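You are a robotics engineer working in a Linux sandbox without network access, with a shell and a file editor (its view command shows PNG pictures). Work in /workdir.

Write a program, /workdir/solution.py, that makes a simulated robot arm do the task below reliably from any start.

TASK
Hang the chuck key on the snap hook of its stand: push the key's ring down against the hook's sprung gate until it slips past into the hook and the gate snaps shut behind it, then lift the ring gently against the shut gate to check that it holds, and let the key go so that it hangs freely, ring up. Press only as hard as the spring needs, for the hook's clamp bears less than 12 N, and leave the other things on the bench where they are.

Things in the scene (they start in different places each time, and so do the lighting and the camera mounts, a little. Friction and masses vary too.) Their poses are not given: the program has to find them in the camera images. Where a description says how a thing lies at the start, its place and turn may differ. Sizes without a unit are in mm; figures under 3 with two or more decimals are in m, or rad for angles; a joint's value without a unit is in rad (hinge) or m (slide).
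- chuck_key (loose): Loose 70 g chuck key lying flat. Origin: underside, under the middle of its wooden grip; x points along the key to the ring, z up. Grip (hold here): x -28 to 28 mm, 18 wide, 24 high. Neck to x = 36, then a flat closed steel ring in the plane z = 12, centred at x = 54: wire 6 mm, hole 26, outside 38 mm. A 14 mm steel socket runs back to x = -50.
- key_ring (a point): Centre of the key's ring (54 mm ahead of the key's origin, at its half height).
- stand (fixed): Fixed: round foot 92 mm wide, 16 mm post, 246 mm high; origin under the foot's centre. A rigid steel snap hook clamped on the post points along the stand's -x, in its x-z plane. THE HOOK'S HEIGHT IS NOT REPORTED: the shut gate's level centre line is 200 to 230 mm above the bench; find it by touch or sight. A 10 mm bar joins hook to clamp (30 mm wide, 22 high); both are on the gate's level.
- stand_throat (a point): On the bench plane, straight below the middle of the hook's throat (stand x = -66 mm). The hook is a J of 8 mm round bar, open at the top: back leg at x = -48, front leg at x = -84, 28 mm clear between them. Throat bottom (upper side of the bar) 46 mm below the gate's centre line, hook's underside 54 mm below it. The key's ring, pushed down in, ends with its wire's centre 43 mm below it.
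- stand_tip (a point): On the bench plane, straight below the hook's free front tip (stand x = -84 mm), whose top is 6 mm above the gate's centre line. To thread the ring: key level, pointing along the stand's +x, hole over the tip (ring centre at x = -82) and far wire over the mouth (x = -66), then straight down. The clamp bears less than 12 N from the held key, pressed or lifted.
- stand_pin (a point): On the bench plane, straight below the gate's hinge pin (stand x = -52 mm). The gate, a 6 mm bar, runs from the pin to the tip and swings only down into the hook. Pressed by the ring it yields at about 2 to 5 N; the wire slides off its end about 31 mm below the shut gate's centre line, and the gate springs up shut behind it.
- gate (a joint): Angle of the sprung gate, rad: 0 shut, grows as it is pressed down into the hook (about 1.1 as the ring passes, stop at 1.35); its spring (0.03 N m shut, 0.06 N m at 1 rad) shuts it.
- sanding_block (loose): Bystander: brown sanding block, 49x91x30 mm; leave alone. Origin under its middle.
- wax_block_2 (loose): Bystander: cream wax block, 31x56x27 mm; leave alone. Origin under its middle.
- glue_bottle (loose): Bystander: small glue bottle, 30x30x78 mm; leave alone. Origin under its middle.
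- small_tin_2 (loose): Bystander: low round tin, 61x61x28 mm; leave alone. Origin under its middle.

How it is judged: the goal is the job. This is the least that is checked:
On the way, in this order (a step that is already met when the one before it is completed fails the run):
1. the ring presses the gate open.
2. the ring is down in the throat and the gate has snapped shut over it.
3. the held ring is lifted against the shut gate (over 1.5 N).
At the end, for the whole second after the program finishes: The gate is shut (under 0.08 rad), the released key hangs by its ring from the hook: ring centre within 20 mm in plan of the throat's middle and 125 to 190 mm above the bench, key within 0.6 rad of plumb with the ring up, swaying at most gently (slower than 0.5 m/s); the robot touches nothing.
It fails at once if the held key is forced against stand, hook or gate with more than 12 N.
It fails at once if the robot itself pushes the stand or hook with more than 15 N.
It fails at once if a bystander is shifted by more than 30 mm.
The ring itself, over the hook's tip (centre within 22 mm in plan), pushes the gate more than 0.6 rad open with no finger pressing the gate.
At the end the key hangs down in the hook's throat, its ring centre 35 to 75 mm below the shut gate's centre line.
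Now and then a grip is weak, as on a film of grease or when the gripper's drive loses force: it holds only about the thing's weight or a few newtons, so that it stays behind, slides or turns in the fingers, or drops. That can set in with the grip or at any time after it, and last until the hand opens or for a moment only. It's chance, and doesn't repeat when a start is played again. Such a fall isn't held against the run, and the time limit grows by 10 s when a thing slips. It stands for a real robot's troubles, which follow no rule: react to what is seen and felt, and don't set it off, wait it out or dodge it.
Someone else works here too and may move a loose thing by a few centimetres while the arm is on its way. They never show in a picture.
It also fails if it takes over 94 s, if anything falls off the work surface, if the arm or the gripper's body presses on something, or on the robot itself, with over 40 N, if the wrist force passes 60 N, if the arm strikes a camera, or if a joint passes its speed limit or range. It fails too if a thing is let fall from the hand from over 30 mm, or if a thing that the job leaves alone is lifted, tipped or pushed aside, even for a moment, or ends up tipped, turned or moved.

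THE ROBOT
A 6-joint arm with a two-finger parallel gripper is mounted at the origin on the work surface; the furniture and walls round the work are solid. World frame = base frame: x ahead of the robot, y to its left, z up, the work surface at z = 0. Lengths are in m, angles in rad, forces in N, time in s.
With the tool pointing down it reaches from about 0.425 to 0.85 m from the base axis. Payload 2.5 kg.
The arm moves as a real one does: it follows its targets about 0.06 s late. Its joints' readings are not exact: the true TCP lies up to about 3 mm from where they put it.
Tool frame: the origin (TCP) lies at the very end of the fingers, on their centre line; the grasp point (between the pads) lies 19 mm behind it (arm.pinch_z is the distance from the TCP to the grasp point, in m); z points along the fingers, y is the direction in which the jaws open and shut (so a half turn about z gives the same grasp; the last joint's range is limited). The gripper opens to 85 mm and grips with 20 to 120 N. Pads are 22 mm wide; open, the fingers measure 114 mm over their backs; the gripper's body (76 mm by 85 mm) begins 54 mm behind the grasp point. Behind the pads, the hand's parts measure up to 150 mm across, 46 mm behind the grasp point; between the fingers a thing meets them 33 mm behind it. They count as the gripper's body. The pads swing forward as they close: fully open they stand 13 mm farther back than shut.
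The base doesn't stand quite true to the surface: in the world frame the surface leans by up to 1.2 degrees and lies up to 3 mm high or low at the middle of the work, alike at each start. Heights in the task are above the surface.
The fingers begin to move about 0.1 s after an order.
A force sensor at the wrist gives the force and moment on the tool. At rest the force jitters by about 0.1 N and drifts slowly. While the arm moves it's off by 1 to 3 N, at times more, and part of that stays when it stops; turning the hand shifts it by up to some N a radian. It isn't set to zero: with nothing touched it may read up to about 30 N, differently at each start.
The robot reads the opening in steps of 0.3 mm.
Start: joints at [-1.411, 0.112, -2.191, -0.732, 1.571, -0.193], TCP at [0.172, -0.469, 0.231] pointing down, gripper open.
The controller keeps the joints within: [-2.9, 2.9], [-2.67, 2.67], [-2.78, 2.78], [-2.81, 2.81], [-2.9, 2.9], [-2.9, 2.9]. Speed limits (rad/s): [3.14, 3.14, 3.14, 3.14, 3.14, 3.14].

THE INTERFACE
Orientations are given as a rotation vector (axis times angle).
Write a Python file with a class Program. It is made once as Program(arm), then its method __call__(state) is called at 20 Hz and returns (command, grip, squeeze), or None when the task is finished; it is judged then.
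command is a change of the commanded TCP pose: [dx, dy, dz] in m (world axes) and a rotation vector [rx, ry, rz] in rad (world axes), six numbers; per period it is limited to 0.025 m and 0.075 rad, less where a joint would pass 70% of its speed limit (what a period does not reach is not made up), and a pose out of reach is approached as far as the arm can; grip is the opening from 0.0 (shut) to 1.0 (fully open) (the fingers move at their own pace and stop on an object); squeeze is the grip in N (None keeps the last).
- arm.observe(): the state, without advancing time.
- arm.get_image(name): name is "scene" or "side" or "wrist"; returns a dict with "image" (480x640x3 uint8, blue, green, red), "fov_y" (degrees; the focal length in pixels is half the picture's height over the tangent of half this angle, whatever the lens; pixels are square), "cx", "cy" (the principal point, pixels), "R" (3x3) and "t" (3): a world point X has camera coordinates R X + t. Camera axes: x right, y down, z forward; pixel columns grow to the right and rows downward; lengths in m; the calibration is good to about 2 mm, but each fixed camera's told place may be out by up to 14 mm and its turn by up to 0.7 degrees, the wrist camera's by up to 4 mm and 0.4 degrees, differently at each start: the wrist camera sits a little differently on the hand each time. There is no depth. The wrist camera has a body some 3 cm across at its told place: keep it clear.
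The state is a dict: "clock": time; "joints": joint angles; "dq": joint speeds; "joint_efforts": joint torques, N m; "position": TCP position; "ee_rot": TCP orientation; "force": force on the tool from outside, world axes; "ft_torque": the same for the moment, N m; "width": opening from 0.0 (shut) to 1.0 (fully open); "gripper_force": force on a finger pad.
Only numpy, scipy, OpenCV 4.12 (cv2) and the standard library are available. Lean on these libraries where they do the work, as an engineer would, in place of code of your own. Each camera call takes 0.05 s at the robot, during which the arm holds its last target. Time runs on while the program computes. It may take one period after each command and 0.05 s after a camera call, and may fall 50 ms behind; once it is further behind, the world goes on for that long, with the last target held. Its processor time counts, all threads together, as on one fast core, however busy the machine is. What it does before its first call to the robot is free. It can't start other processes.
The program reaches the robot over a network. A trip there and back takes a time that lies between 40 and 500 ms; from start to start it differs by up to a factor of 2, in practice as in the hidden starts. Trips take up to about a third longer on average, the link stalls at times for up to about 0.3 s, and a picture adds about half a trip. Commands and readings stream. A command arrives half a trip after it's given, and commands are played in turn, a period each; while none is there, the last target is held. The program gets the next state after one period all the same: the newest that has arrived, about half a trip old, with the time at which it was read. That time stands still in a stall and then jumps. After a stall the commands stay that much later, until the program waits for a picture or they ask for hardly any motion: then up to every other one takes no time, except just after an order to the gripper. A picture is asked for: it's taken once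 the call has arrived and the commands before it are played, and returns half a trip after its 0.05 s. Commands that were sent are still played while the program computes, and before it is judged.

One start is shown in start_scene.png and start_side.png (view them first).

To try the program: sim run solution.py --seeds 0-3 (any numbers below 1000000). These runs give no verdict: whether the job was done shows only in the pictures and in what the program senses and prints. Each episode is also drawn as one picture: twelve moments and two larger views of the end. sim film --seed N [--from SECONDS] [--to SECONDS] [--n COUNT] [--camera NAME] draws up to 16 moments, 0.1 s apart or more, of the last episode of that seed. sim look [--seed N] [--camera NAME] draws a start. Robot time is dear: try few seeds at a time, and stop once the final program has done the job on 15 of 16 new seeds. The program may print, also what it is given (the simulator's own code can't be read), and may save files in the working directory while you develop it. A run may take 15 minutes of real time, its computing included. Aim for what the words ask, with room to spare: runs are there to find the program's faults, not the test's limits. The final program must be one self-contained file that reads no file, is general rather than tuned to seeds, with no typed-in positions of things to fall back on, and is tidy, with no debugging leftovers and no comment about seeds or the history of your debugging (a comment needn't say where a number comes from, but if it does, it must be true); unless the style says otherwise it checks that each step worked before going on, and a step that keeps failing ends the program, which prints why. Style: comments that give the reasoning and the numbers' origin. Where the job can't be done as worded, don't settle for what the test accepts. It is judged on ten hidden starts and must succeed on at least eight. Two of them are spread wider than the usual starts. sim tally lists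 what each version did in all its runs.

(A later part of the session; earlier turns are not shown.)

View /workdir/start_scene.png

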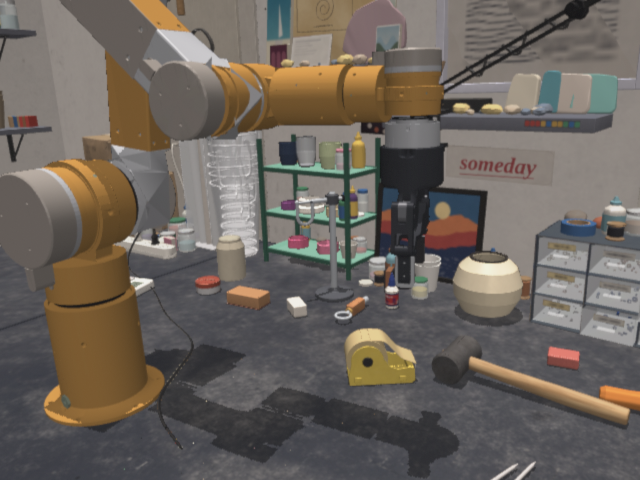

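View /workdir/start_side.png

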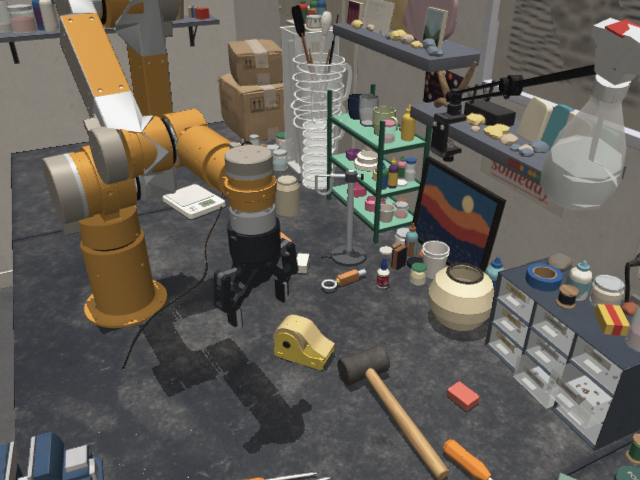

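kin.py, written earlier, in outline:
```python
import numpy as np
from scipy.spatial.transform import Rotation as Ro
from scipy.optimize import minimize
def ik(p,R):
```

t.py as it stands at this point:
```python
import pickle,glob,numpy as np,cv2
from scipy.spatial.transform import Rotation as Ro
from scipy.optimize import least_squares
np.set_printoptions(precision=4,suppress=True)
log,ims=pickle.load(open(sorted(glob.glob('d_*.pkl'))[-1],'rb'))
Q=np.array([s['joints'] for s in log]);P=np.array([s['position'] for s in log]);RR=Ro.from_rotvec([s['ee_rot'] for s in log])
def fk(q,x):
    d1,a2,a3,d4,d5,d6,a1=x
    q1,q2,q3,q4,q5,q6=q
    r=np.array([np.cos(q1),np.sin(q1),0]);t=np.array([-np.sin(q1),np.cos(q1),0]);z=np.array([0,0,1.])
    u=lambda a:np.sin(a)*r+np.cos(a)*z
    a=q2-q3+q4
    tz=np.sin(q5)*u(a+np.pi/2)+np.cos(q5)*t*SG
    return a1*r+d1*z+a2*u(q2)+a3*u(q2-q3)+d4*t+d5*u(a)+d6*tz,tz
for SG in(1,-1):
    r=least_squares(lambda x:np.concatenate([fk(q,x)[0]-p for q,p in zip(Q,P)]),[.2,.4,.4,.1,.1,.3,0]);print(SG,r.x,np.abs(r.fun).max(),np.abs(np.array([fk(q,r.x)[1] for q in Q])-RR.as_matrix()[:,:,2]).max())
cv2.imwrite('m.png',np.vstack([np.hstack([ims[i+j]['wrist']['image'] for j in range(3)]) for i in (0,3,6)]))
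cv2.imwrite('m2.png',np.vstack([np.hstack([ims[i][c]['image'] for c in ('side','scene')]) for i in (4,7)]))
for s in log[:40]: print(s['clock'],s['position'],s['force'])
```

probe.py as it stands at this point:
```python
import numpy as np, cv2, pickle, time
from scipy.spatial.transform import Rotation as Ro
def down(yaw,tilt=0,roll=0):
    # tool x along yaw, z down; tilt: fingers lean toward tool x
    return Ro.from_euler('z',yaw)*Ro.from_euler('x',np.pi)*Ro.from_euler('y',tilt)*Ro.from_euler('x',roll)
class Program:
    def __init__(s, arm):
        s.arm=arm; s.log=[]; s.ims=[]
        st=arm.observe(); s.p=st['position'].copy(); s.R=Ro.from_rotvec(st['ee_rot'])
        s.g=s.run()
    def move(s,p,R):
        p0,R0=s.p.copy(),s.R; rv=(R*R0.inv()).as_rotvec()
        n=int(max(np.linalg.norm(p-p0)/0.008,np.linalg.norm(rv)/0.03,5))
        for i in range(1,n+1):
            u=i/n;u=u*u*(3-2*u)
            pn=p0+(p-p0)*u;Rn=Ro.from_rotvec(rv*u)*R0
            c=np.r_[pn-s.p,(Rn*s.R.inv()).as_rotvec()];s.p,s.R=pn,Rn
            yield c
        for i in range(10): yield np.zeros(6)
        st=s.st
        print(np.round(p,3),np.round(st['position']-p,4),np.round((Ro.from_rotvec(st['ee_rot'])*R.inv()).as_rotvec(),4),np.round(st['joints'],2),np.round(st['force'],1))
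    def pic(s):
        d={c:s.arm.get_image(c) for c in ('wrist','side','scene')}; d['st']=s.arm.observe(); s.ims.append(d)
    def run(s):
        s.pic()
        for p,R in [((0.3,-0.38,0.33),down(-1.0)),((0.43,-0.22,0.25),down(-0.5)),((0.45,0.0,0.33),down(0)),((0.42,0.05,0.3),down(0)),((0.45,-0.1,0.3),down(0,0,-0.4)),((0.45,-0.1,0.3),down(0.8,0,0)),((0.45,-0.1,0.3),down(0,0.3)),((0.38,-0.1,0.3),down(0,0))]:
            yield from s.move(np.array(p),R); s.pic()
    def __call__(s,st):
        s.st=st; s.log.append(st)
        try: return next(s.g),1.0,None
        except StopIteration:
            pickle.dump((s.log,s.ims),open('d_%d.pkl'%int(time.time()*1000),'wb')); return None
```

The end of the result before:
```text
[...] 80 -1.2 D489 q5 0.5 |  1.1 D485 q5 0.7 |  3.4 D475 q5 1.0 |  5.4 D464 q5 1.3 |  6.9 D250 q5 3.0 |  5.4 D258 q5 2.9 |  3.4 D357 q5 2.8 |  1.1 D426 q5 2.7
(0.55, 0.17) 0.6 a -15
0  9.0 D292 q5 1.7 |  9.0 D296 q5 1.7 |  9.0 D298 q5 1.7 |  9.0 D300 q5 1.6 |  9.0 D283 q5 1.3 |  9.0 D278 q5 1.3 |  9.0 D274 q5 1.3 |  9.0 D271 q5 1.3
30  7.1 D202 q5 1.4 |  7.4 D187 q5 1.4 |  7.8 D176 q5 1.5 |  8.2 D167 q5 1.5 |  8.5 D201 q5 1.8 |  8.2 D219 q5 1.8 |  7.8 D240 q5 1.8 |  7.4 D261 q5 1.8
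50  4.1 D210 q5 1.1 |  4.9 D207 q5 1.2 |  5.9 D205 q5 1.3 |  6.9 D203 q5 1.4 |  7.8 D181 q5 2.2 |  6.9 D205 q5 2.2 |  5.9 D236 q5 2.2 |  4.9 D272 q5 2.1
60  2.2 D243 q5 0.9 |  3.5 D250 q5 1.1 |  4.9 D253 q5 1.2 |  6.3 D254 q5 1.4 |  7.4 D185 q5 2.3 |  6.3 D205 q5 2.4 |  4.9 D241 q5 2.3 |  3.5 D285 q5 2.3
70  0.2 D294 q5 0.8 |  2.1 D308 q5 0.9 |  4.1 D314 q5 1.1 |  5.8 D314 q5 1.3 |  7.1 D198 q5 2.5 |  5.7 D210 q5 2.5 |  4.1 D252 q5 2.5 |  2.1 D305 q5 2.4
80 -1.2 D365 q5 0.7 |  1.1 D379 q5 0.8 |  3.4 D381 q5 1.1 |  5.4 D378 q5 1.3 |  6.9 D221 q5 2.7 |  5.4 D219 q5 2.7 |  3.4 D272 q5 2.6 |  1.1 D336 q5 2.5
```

```bash
cd /workdir; cat > kin2.py <<'E'
from kin import *
def best(n):
    gam=np.arctan2(-n[0],n[2]);c0=np.array([-66-18*np.cos(gam),0,-32-18*np.sin(gam)])
    return minimize(lambda c:-clear(c,n)+0.02*np.sum((c-c0)**2),c0,method='Nelder-Mead').x
PS=(-90,-75,-60,-50,50,60,75,90)
for S,hd in [((0.53,0.0),0),((0.53,0.0),-0.4),((0.53,0.0),0.4)]:
   for a in (0,-20):
    print(S,hd,'a',a,PS)
    for th in (0,20,30,40,50,60,70):
      row=[]
      for psi in PS:
        Rk=Ro.from_euler('ZY',[psi,-th],degrees=True).as_matrix();n=Rk[:,2];c=best(n)
        Rs=Ro.from_euler('z',hd).as_matrix()
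        Rt=Rs@Rk@Ro.from_euler('XY',[180,a],degrees=True).as_matrix()
        p=np.r_[S,0.21]+Rs@(c-Rk[:,0]*58)/1000+Rt[:,2]*0.01
        q,x,y=ik(p,Rt)
        row.append('%4.1f %4d %3d'%(clear(c,n),1000*x,1000*(y+d1)))
      print(th,' | '.join(row))
E
python3 kin2.py
```

```text
(0.53, 0.0) 0 a 0 (-90, -75, -60, -50, 50, 60, 75, 90)
0  9.0  212 401 |  9.0  196 401 |  9.0  181 401 |  9.0  172 401 |  9.0  172 401 |  9.0  181 401 |  9.0  196 401 |  9.0  212 401
20  8.0  228 375 |  8.1  194 351 |  8.3  162 327 |  8.4  142 312 |  8.4  137 349 |  8.3  159 365 |  8.1  194 387 |  8.0  231 407
30  6.8  239 362 |  7.0  197 324 |  7.4  159 287 |  7.8  137 264 |  7.8  126 324 |  7.4  154 348 |  7.0  200 381 |  6.8  247 408
40  5.2  251 349 |  5.5  201 298 |  6.3  160 243 |  6.9  138 211 |  6.9  119 300 |  6.3  153 334 |  5.5  211 377 |  5.2  270 409
50  3.2  265 340 |  3.7  205 271 |  4.9  164 195 |  5.9  145 153 |  5.9  115 277 |  4.9  158 322 |  3.7  228 373 |  3.2  298 408
60  0.9  283 335 |  1.6  209 242 |  3.5  172 137 |  4.9  163  87 |  4.9  116 257 |  3.5  169 314 |  1.6  255 370 |  0.9  333 405
70 -1.7  313 338 | -0.5  213 214 |  2.1  192  63 |  4.1  197  12 |  4.1  122 241 |  2.1  194 315 | -0.5  296 367 | -1.7  378 396
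(0.53, 0.0) 0 a -20 (-90, -75, -60, -50, 50, 60, 75, 90)
0  9.0  209 408 |  9.0  217 427 |  9.0  225 443 |  9.0  230 451 |  9.0  224 428 |  9.0  219 415 |  9.0  213 395 |  9.0  209 373
20  8.0  212 382 |  8.1  197 380 |  8.3  184 377 |  8.4  175 377 |  8.4  175 377 |  8.3  184 377 |  8.1  197 380 |  8.0  212 382
30  6.8  218 369 |  7.0  195 355 |  7.4  173 342 |  7.8  159 334 |  7.8  158 351 |  7.4  172 360 |  7.0  195 372 |  6.8  218 385
40  5.2  226 356 |  5.5  195 330 |  6.3  167 305 |  6.9  150 290 |  6.9  144 325 |  6.3  164 342 |  5.5  195 366 |  5.2  229 388
50  3.2  235 343 |  3.7  197 304 |  4.9  165 264 |  5.9  146 242 |  5.9  134 300 |  4.9  159 325 |  3.7  199 361 |  3.2  243 391
60  0.9  244 331 |  1.6  200 275 |  3.5  167 221 |  4.9  149 190 |  4.9  128 274 |  3.5  158 309 |  1.6  209 355 |  0.9  262 393
70 -1.7  256 321 | -0.5  204 244 |  2.1  173 171 |  4.1  159 133 |  4.1  125 248 |  2.1  160 294 | -0.5  224 351 | -1.7  288 394
(0.53, 0.0) -0.4 a 0 (-90, -75, -60, -50, 50, 60, 75, 90)
0  9.0  246 401 |  9.0  232 401 |  9.0  217 401 |  9.0  206 401 |  9.0  162 401 |  9.0  167 401 |  9.0  179 401 |  9.0  192 401
20  8.0  294 408 |  8.1  262 389 |  8.3  229 366 |  8.4  206 351 |  8.4  103 310 |  8.3  115 324 |  8.1  140 348 |  8.0  173 372
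30  6.8  321 409 |  7.0  281 382 |  7.4  238 349 |  7.8  210 325 |  7.8   84 260 |  7.4   97 284 |  7.0  128 322 |  6.8  169 359
40  5.2  352 410 |  5.5  301 376 |  6.3  249 332 |  6.9  215 298 |  6.9   71 208 |  6.3   83 241 |  5.5  118 297 |  5.2  170 348
50  3.2  386 408 |  3.7  325 372 |  4.9  261 317 |  5.9  221 271 |  5.9   67 151 |  4.9   76 195 |  3.7  112 272 |  3.2  176 340
60  0.9  425 405 |  1.6  356 368 |  3.5  276 306 |  4.9  226 244 |  4.9   76  87 |  3.5   75 141 |  1.6  110 248 |  0.9  188 338
70 -1.7  471 396 | -0.5  398 365 |  2.1  299 304 |  4.1  231 220 |  4.1  106  12 |  2.1   89  69 | -0.5  112 226 | -1.7  217 342
(0.53, 0.0) -0.4 a -20 (-90, -75, -60, -50, 50, 60, 75, 90)
0  9.0  209 369 |  9.0  213 391 |  9.0  219 412 |  9.0  224 425 |  9.0  243 453 |  9.0  239 445 |  9.0  233 430 |  9.0  226 412
20  8.0  244 382 |  8.1  231 380 |  8.3  217 377 |  8.4  208 377 |  8.4  166 377 |  8.3  171 377 |  8.1  181 380 |  8.0  194 382
30  6.8  265 386 |  7.0  244 374 |  7.4  222 361 |  7.8  206 352 |  7.8  137 333 |  7.4  146 341 |  7.0  162 353 |  6.8  183 367
40  5.2  288 390 |  5.5  259 368 |  6.3  229 344 |  6.9  208 327 |  6.9  115 287 |  6.3  125 302 |  5.5  147 327 |  5.2  176 353
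50  3.2  313 392 |  3.7  275 362 |  4.9  236 326 |  5.9  211 301 |  5.9  100 238 |  4.9  110 261 |  3.7  135 300 |  3.2  172 340
60  0.9  340 394 |  1.6  293 356 |  3.5  245 309 |  4.9  216 274 |  4.9   91 186 |  3.5  100 217 |  1.6  126 272 |  0.9  170 329
70 -1.7  371 395 | -0.5  314 350 |  2.1  255 292 |  4.1  220 245 |  4.1   92 130 |  2.1   96 168 | -0.5  120 243 | -1.7  174 320
(0.53, 0.0) 0.4 a 0 (-90, -75, -60, -50, 50, 60, 75, 90)
0  9.0  192 401 |  9.0  179 401 |  9.0  167 401 |  9.0  162 401 |  9.0  206 401 |  9.0  217 401 |  9.0  232 401 |  9.0  246 401
20  8.0  175 335 |  8.1  146 313 |  8.3  122 295 |  8.4  110 288 |  8.4  207 386 |  8.3  232 399 |  8.1  267 416 |  8.0  299 429
30  6.8  173 299 |  7.0  140 264 |  7.4  114 237 |  7.8   99 226 |  7.8  214 379 |  7.4  246 397 |  7.0  292 419 |  6.8  332 437
40  5.2  173 260 |  5.5  140 211 |  6.3  115 176 |  6.9  100 162 |  6.9  226 373 |  6.3  266 395 |  5.5  321 421 |  5.2  369 440
50  3.2  175 217 |  3.7  147 153 |  4.9  126 112 |  5.9  111  98 |  5.9  245 369 |  4.9  292 392 |  3.7  355 418 |  3.2  409 437
60  0.9  179 167 |  1.6  164  86 |  3.5  149  47 |  4.9  134  35 |  4.9  272 366 |  3.5  326 387 |  1.6  395 409 |  0.9  452 427
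70 -1.7  191 100 | -0.5  198  10 |  2.1  186 -17 |  4.1  168 -24 |  4.1  313 363 |  2.1  371 378 | -0.5  441 393 | -1.7  496 409
(0.53, 0.0) 0.4 a -20 (-90, -75, -60, -50, 50, 60, 75, 90)
0  9.0  231 440 |  9.0  238 453 |  9.0  244 461 |  9.0  247 464 |  9.0  221 392 |  9.0  218 377 |  9.0  215 357 |  9.0  213 338
20  8.0  194 382 |  8.1  181 380 |  8.3  171 377 |  8.4  166 377 |  8.4  208 377 |  8.3  217 377 |  8.1  231 380 |  8.0  244 382
30  6.8  184 350 |  7.0  164 337 |  7.4  147 328 |  7.8  139 324 |  7.8  206 370 |  7.4  222 377 |  7.0  245 388 |  6.8  266 398
40  5.2  178 316 |  5.5  153 293 |  6.3  132 274 |  6.9  121 266 |  6.9  208 362 |  6.3  231 376 |  5.5  263 396 |  5.2  293 412
50  3.2  176 280 |  3.7  147 245 |  4.9  126 217 |  5.9  114 207 |  5.9  214 356 |  4.9  244 375 |  3.7  285 401 |  3.2  323 421
60  0.9  175 241 |  1.6  149 191 |  3.5  129 158 |  4.9  117 145 |  4.9  225 351 |  3.5  261 374 |  1.6  313 402 |  0.9  357 426
70 -1.7  179 197 | -0.5  158 132 |  2.1  143  96 |  4.1  131  84 |  4.1  241 347 |  2.1  285 372 | -0.5  345 400 | -1.7  396 425
```

```bash
cd /workdir; mkdir -p data; mv d_*.pkl data/kin.pkl; python3 - <<'E'
s=open('probe.py').read()
a=s.index("        s.pic()\n        for p,R"); b=s.index("    def __call__")
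s=s[:a]+'''        for p,R in [((0.45,-0.26,0.33),down(0)),((0.50,-0.10,0.38),down(0)),((0.50,0.18,0.38),down(0))]:
            yield from s.move(np.array(p),R); s.pic()
'''+s[b:]
s=s.replace("'d_%d.pkl'%int(time.time()*1000)","'data/s_%d.pkl'%int(abs(s.log[0]['force'][0])*1e5)").replace("        print(np.round(p,3)","        0 and print(np.round(p,3)").replace("pickle.dump(","print(int(abs(s.log[0]['force'][0])*1e5));pickle.dump(").replace("/0.008","/0.012")
open('probe.py','w').write(s)
E
sim run probe.py --seeds 0-11 | grep -v drawn
```

```text
seed 0: ran (7.92 s)
  peaks (forces smoothed over 0.04 s; joint_speed as a share of its limit): {'wrist_N': 2.34, 'joint_speed': 0.24}
  printed:
    335647
seed 1: ran (7.67 s)
  peaks (forces smoothed over 0.04 s; joint_speed as a share of its limit): {'wrist_N': 2.33, 'joint_speed': 0.24}
  printed:
    85482
seed 2: ran (7.82 s)
  peaks (forces smoothed over 0.04 s; joint_speed as a share of its limit): {'wrist_N': 2.34, 'joint_speed': 0.24}
  printed:
    25318
seed 3: ran (7.87 s)
  peaks (forces smoothed over 0.04 s; joint_speed as a share of its limit): {'wrist_N': 2.34, 'joint_speed': 0.24}
  printed:
    298143
seed 4: ran (7.87 s)
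  peaks (forces smoothed over 0.04 s; joint_speed as a share of its limit): {'wrist_N': 2.34, 'joint_speed': 0.24}
  printed:
    755987
seed 5: ran (8.05 s)
  peaks (forces smoothed over 0.04 s; joint_speed as a share of its limit): {'wrist_N': 2.33, 'joint_speed': 0.24}
  printed:
    131569
seed 6: ran (7.72 s)
  peaks (forces smoothed over 0.04 s; joint_speed as a share of its limit): {'wrist_N': 2.33, 'joint_speed': 0.24}
  printed:
    313473
seed 7: ran (8.02 s)
  peaks (forces smoothed over 0.04 s; joint_speed as a share of its limit): {'wrist_N': 2.34, 'joint_speed': 0.24}
  printed:
    176679
seed 8: ran (7.85 s)
  peaks (forces smoothed over 0.04 s; joint_speed as a share of its limit): {'wrist_N': 2.34, 'joint_speed': 0.24}
  printed:
    18721
seed 9: ran (7.87 s)
  peaks (forces smoothed over 0.04 s; joint_speed as a share of its limit): {'wrist_N': 3.1, 'joint_speed': 0.24}
  printed:
    321063
seed 10: ran (7.66 s)
  peaks (forces smoothed over 0.04 s; joint_speed as a share of its limit): {'wrist_N': 2.33, 'joint_speed': 0.24}
  printed:
    220514
seed 11: ran (7.68 s)
  peaks (forces smoothed over 0.04 s; joint_speed as a share of its limit): {'wrist_N': 2.33, 'joint_speed': 0.24}
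  printed:
    489995
12 run
```

```bash
cd /workdir; i=0; for n in 335647 85482 25318 298143 755987 131569 313473 176679 18721 321063 220514 489995; do mv data/s_$n.pkl data/s$i.pkl; i=$((i+1)); done
python3 -c "
import pickle,cv2,numpy as np
D=[pickle.load(open(f'data/s{i}.pkl','rb'))[1] for i in range(12)]
for k,n in ((0,'m'),(1,'m2'),(2,'m3')):
  c=[d[k]['wrist']['image'][:340,60:580] for d in D]
  cv2.imwrite(n+'.png',np.vstack([np.hstack(c[i:i+4]) for i in (0,4,8)]))
"
```

View /workdir/m.png

View /workdir/m2.png

View /workdir/m3.png

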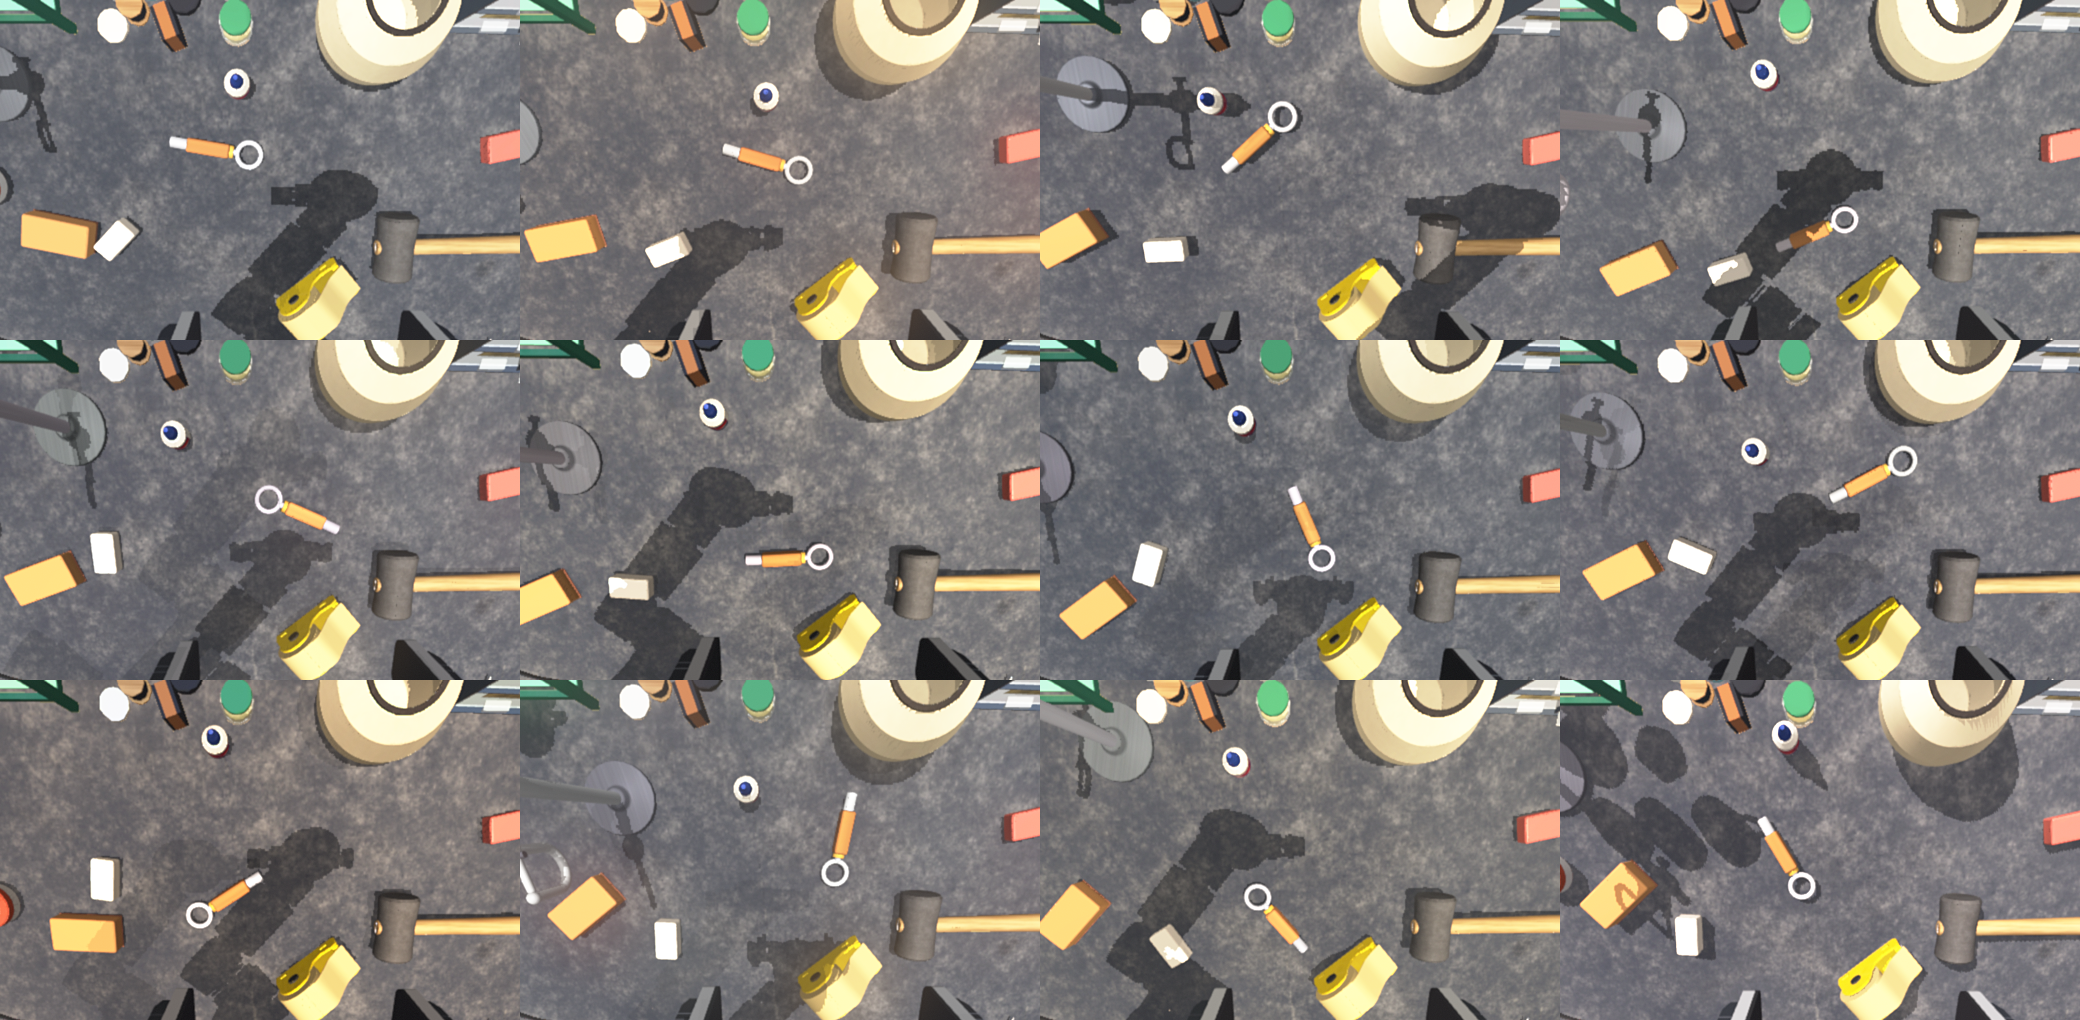

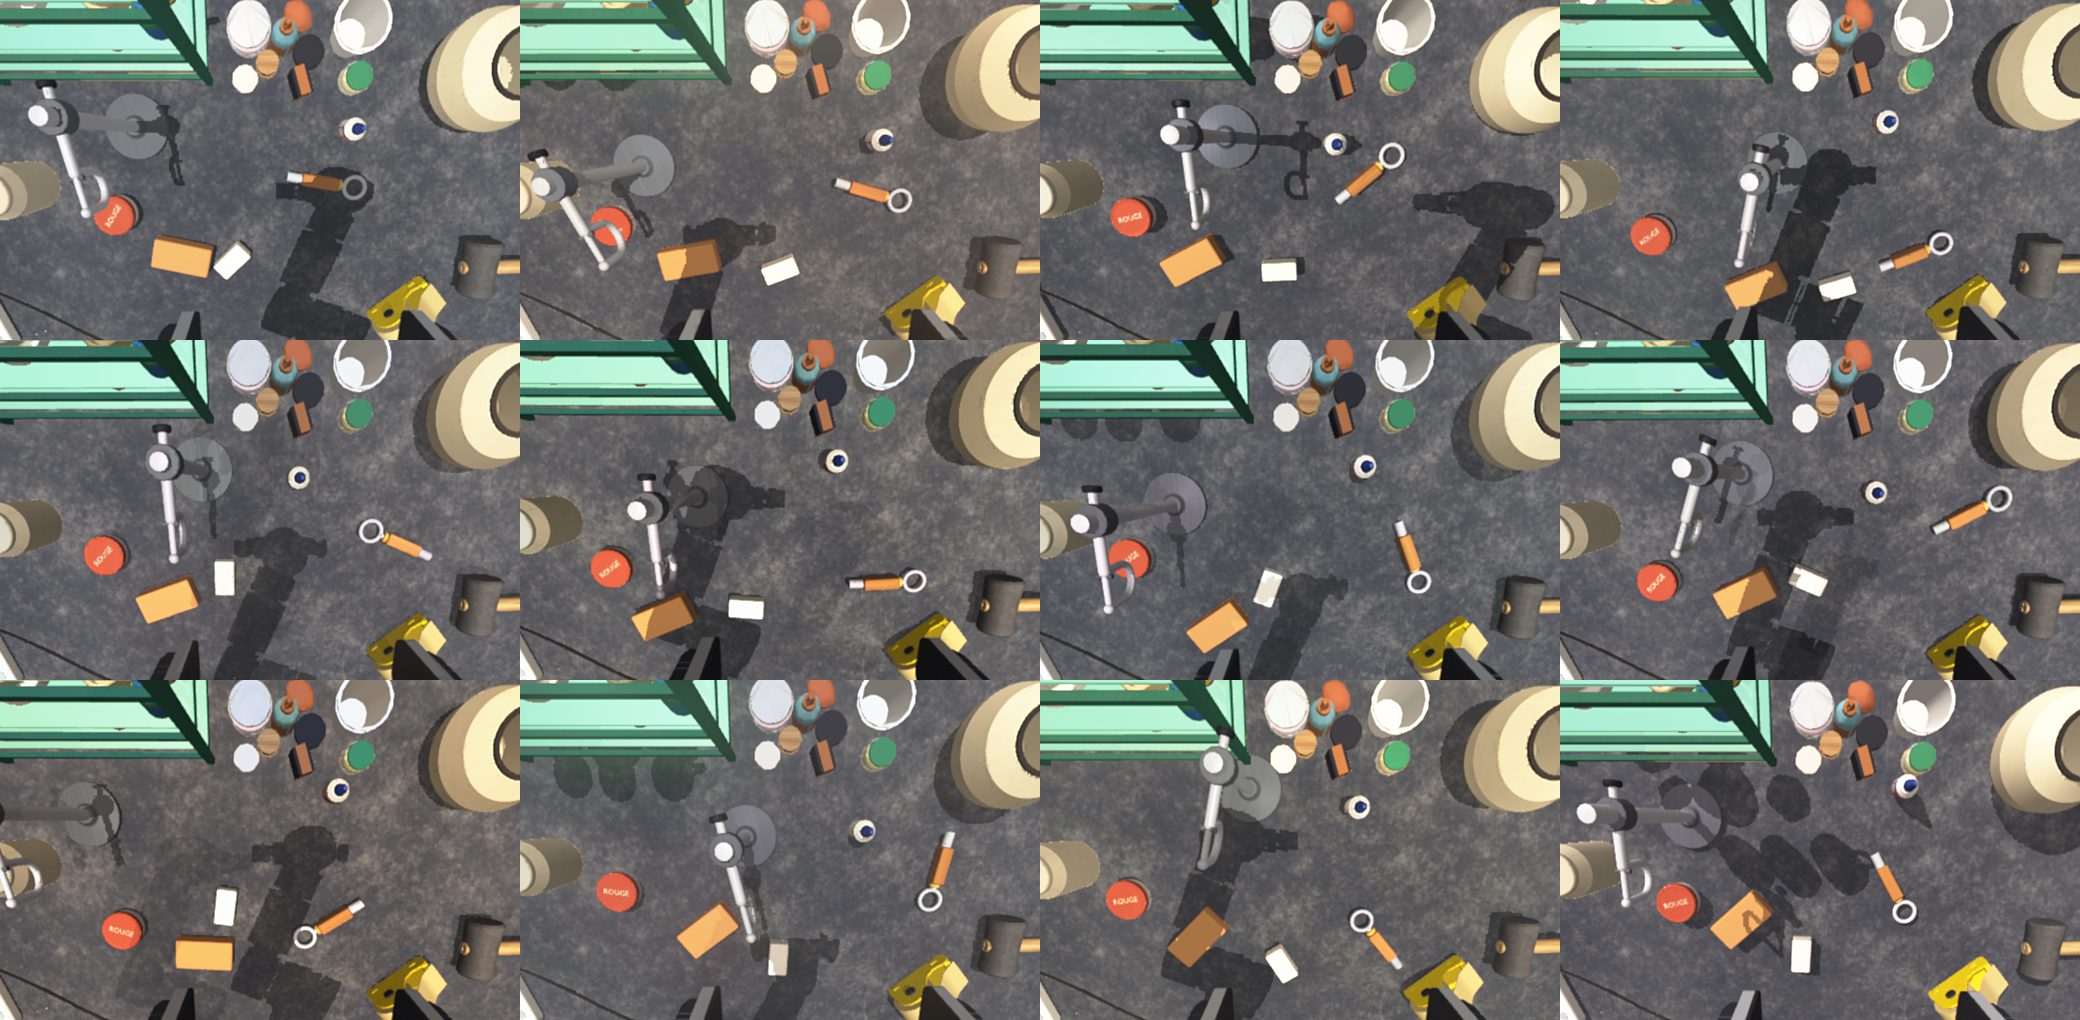

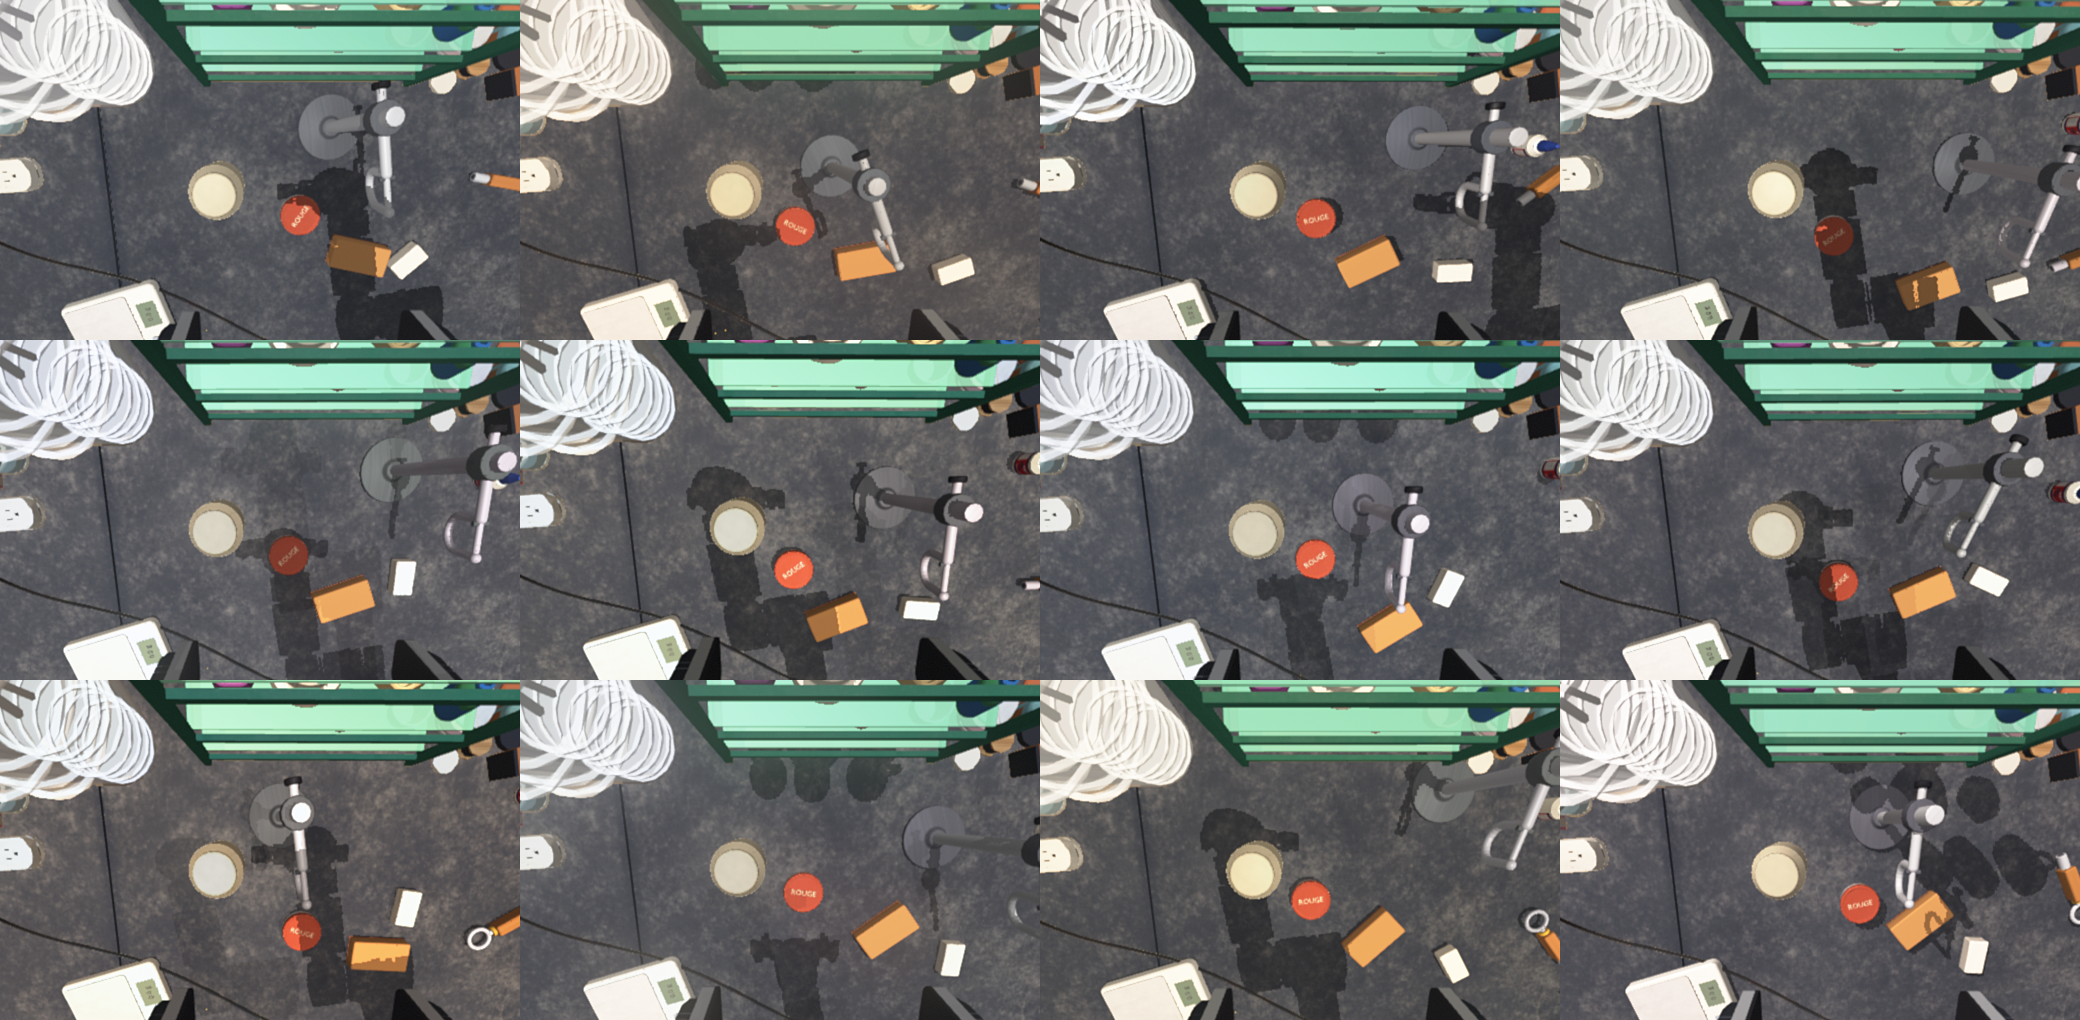

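```bash
cd /workdir; cat > vis.py <<'E'
import cv2
import numpy as np
from scipy.optimize import least_squares
from scipy.spatial.transform import Rotation

MM = 1e-3

class View:
    def __init__(self, shot):
        self.R, self.t = np.asarray(shot["R"]), np.asarray(shot["t"])
        self.eye = -self.R.T @ self.t
        self.f = 240 / np.tan(np.radians(shot["fov_y"]) / 2)
        self.c = np.array([shot["cx"], shot["cy"]])
        self.bgr = shot["image"].astype(np.float32)
        self.log = np.log(self.bgr + 20)

    def project(self, X):
        c = X @ self.R.T + self.t
        return self.f * c[..., :2] / c[..., 2:] + self.c

    def plan(self, channel, origin, shape, z, cell):
        K = np.array([[self.f, 0, self.c[0]], [0, self.f, self.c[1]], [0, 0, 1]])
        M = K @ np.c_[self.R[:, 0] * cell, self.R[:, 1] * cell, self.R @ np.r_[origin, z] + self.t]
        return cv2.warpPerspective(channel, M, shape, flags=cv2.INTER_LINEAR | cv2.WARP_INVERSE_MAP)

    def steel(self):
        return cv2.GaussianBlur(self.log.min(axis=2), (0, 0), 0.7)

    def wood(self):
        b, g, r = cv2.split(cv2.GaussianBlur(self.bgr, (0, 0), 0.7))
        return np.clip((np.minimum(r - b, 4 * (r - g)) / (r + 20) - 0.15) / 0.25, 0, 1) * (g > b)

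def grid(yaw, half):
    u, v = np.meshgrid(*2 * [np.arange(-half, half + 1) * 2.0])
    return u * np.cos(yaw) + v * np.sin(yaw), v * np.cos(yaw) - u * np.sin(yaw)

def mean_kernel(m):
    m = m.astype(np.float32); return m / m.sum()

def thin_bright(plan):
    return np.clip(cv2.morphologyEx(plan, cv2.MORPH_TOPHAT, cv2.getStructuringElement(cv2.MORPH_ELLIPSE, (9, 9))) / 0.5, 0, 1)

def search_key(view, centre, half=0.3):
    n = int(half / 0.001); origin = np.asarray(centre) - half
    steel = thin_bright(view.plan(view.steel(), origin, (n, n), 0.012, 0.002))
    wood = view.plan(view.wood().astype(np.float32), origin, (n, n), 0.018, 0.002)
    r = np.hypot(*grid(0, 13))
    ring = cv2.filter2D(steel, -1, mean_kernel(abs(r - 16) < 2) - mean_kernel((abs(r - 23) < 2) | (r < 10)))
    best = (0, None)
    for yaw in np.radians(np.arange(0, 360, 6)):
        x, y = grid(yaw, 42)
        along = abs(x + 54) < 26
        grip = cv2.filter2D(wood, -1, mean_kernel(along & (abs(y) < 7)) - mean_kernel(along & (abs(abs(y) - 18) < 4)))
        _, s, _, at = cv2.minMaxLoc(np.maximum(ring, 0) * np.maximum(grip, 0))
        if s > best[0]:
            best = (s, np.r_[origin + 0.002 * np.array(at), yaw])
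    return best

def search_stand(views):
    origin, shape = np.array([0.33, -0.26]), (200, 320)
    steel = [v.steel() for v in views]
    r = np.hypot(*grid(0, 8))
    disc = mean_kernel(r < 7) - mean_kernel(abs(r - 12) < 2.5)
    def layer(z):
        return np.mean([thin_bright(v.plan(s, origin, shape, z, 0.002)) for v, s in zip(views, steel)], axis=0)
    yaws = np.radians(np.arange(-60, 61, 3))
    kernels = []
    for yaw in yaws:
        x, y = grid(yaw, 52)
        d = np.hypot(x - np.clip(x, -85, -19), y)
        kernels.append(mean_kernel(d < 3) - mean_kernel((abs(d - 10) < 3) & (x < -19)))
    cap = np.max([np.mean([np.clip(cv2.filter2D(v.plan(s, origin, shape, z, 0.002), -1, disc) / 0.5, 0, 1) for v, s in zip(views, steel)], axis=0) for z in (0.240, 0.246, 0.252)], axis=0)
    best = (0, None); tot=0
    for z in np.arange(0.194, 0.243, 0.006):
        L = layer(z)
        for yaw, k in zip(yaws, kernels):
            S=cv2.filter2D(L, -1, k) + 0.5 * cap; tot=np.maximum(tot,S)
            _, s, _, at = cv2.minMaxLoc(S)
            if s > best[0]:
                best = (s, np.r_[origin + 0.002 * np.array(at), z, yaw],at)
    cv2.circle(tot,best[2],20,0,-1)
    return best[:2],tot.max()
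E
cat > t.py <<'E'
from vis import *
import pickle,time
cv2.setNumThreads(1)
np.set_printoptions(precision=3,suppress=True)
out=[]
for i in range(12):
    D=pickle.load(open(f'data/s{i}.pkl','rb'))[1];V=[View(d['wrist']) for d in D]
    t=time.time();k=search_key(V[0],(0.47,-0.22));k2=search_key(V[1],(0.47,-0.22));t1=time.time();s,sec=search_stand(V[1:]);print(i,k,round(k2[0],2),s,sec,round(t1-t,2),round(time.time()-t1,2))
    im=D[1]['wrist']['image'].copy();x,y,z,a=s[1]
    P=V[1].project(np.array([[x,y,z],[x-.084*np.cos(a),y-.084*np.sin(a),z]])).astype(int);cv2.line(im,P[0],P[1],(0,0,255))
    x,y,a=k[1];z=0.012
    P=V[1].project(np.array([[x,y,z],[x-.084*np.cos(a),y-.084*np.sin(a),z]])).astype(int);cv2.line(im,P[0],P[1],(255,0,0))
    out.append(im[:340,30:550])
cv2.imwrite('m.png',np.vstack([np.hstack(out[i:i+4]) for i in (0,4,8)]))
E
python3 t.py
```

View /workdir/m.png

```text
0 (0.8545079827308655, array([ 0.502, -0.234,  4.503])) 0.93 (1.3174852132797241, array([0.592, 0.09 , 0.218, 0.209])) 0.8252766 0.96 2.48
1 (0.881890058517456, array([ 0.484, -0.274,  4.398])) 0.9 (1.288588285446167, array([0.538, 0.114, 0.224, 0.419])) 0.80112445 0.88 2.38
2 (0.9243384599685669, array([ 0.55 , -0.226,  5.445])) 0.92 (1.264599084854126, array([0.578, 0.02 , 0.206, 0.052])) 0.8414383 0.95 2.08
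3 (0.8624832630157471, array([ 0.414, -0.284,  5.131])) 0.81 (1.3887312412261963, array([ 0.54 , -0.026,  0.212, -0.209])) 0.82652175 0.62 1.82
4 (0.8888955116271973, array([ 0.498, -0.26 ,  1.152])) 0.89 (1.3329575061798096, array([ 0.588, -0.006,  0.218,  0.   ])) 0.8165192 0.89 2.25
5 (0.8942548036575317, array([ 0.418, -0.306,  4.712])) 0.91 (1.2828948497772217, array([0.552, 0.032, 0.212, 0.   ])) 0.8285532 0.87 1.82
6 (0.9119864702224731, array([ 0.418, -0.28 ,  3.56 ])) 0.94 (1.3420536518096924, array([0.54 , 0.096, 0.224, 0.   ])) 0.8782754 0.64 1.85
7 (0.8576081395149231, array([ 0.546, -0.356,  5.236])) 0.89 (1.3586130142211914, array([ 0.584,  0.024,  0.2  , -0.367])) 0.8354232 0.88 2.22
8 (0.907993495464325, array([ 0.392, -0.164,  2.199])) 0.89 (1.2939306497573853, array([0.582, 0.162, 0.212, 0.157])) 0.8250829 0.82 1.65
9 (0.9059692621231079, array([ 0.454, -0.324,  3.037])) 0.89 (1.3780261278152466, array([ 0.55 , -0.042,  0.224,  0.209])) 0.79248905 0.7 1.68
10 (0.9124773144721985, array([ 0.418, -0.19 ,  0.733])) 0.92 (1.2324477434158325, array([ 0.618, -0.018,  0.212, -0.209])) 0.9566196 0.61 1.62
11 (0.9119755029678345, array([ 0.434, -0.224,  3.665])) 0.92 (1.288191556930542, array([ 0.578,  0.1  ,  0.2  , -0.052])) 0.8543601 0.6 1.66
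```

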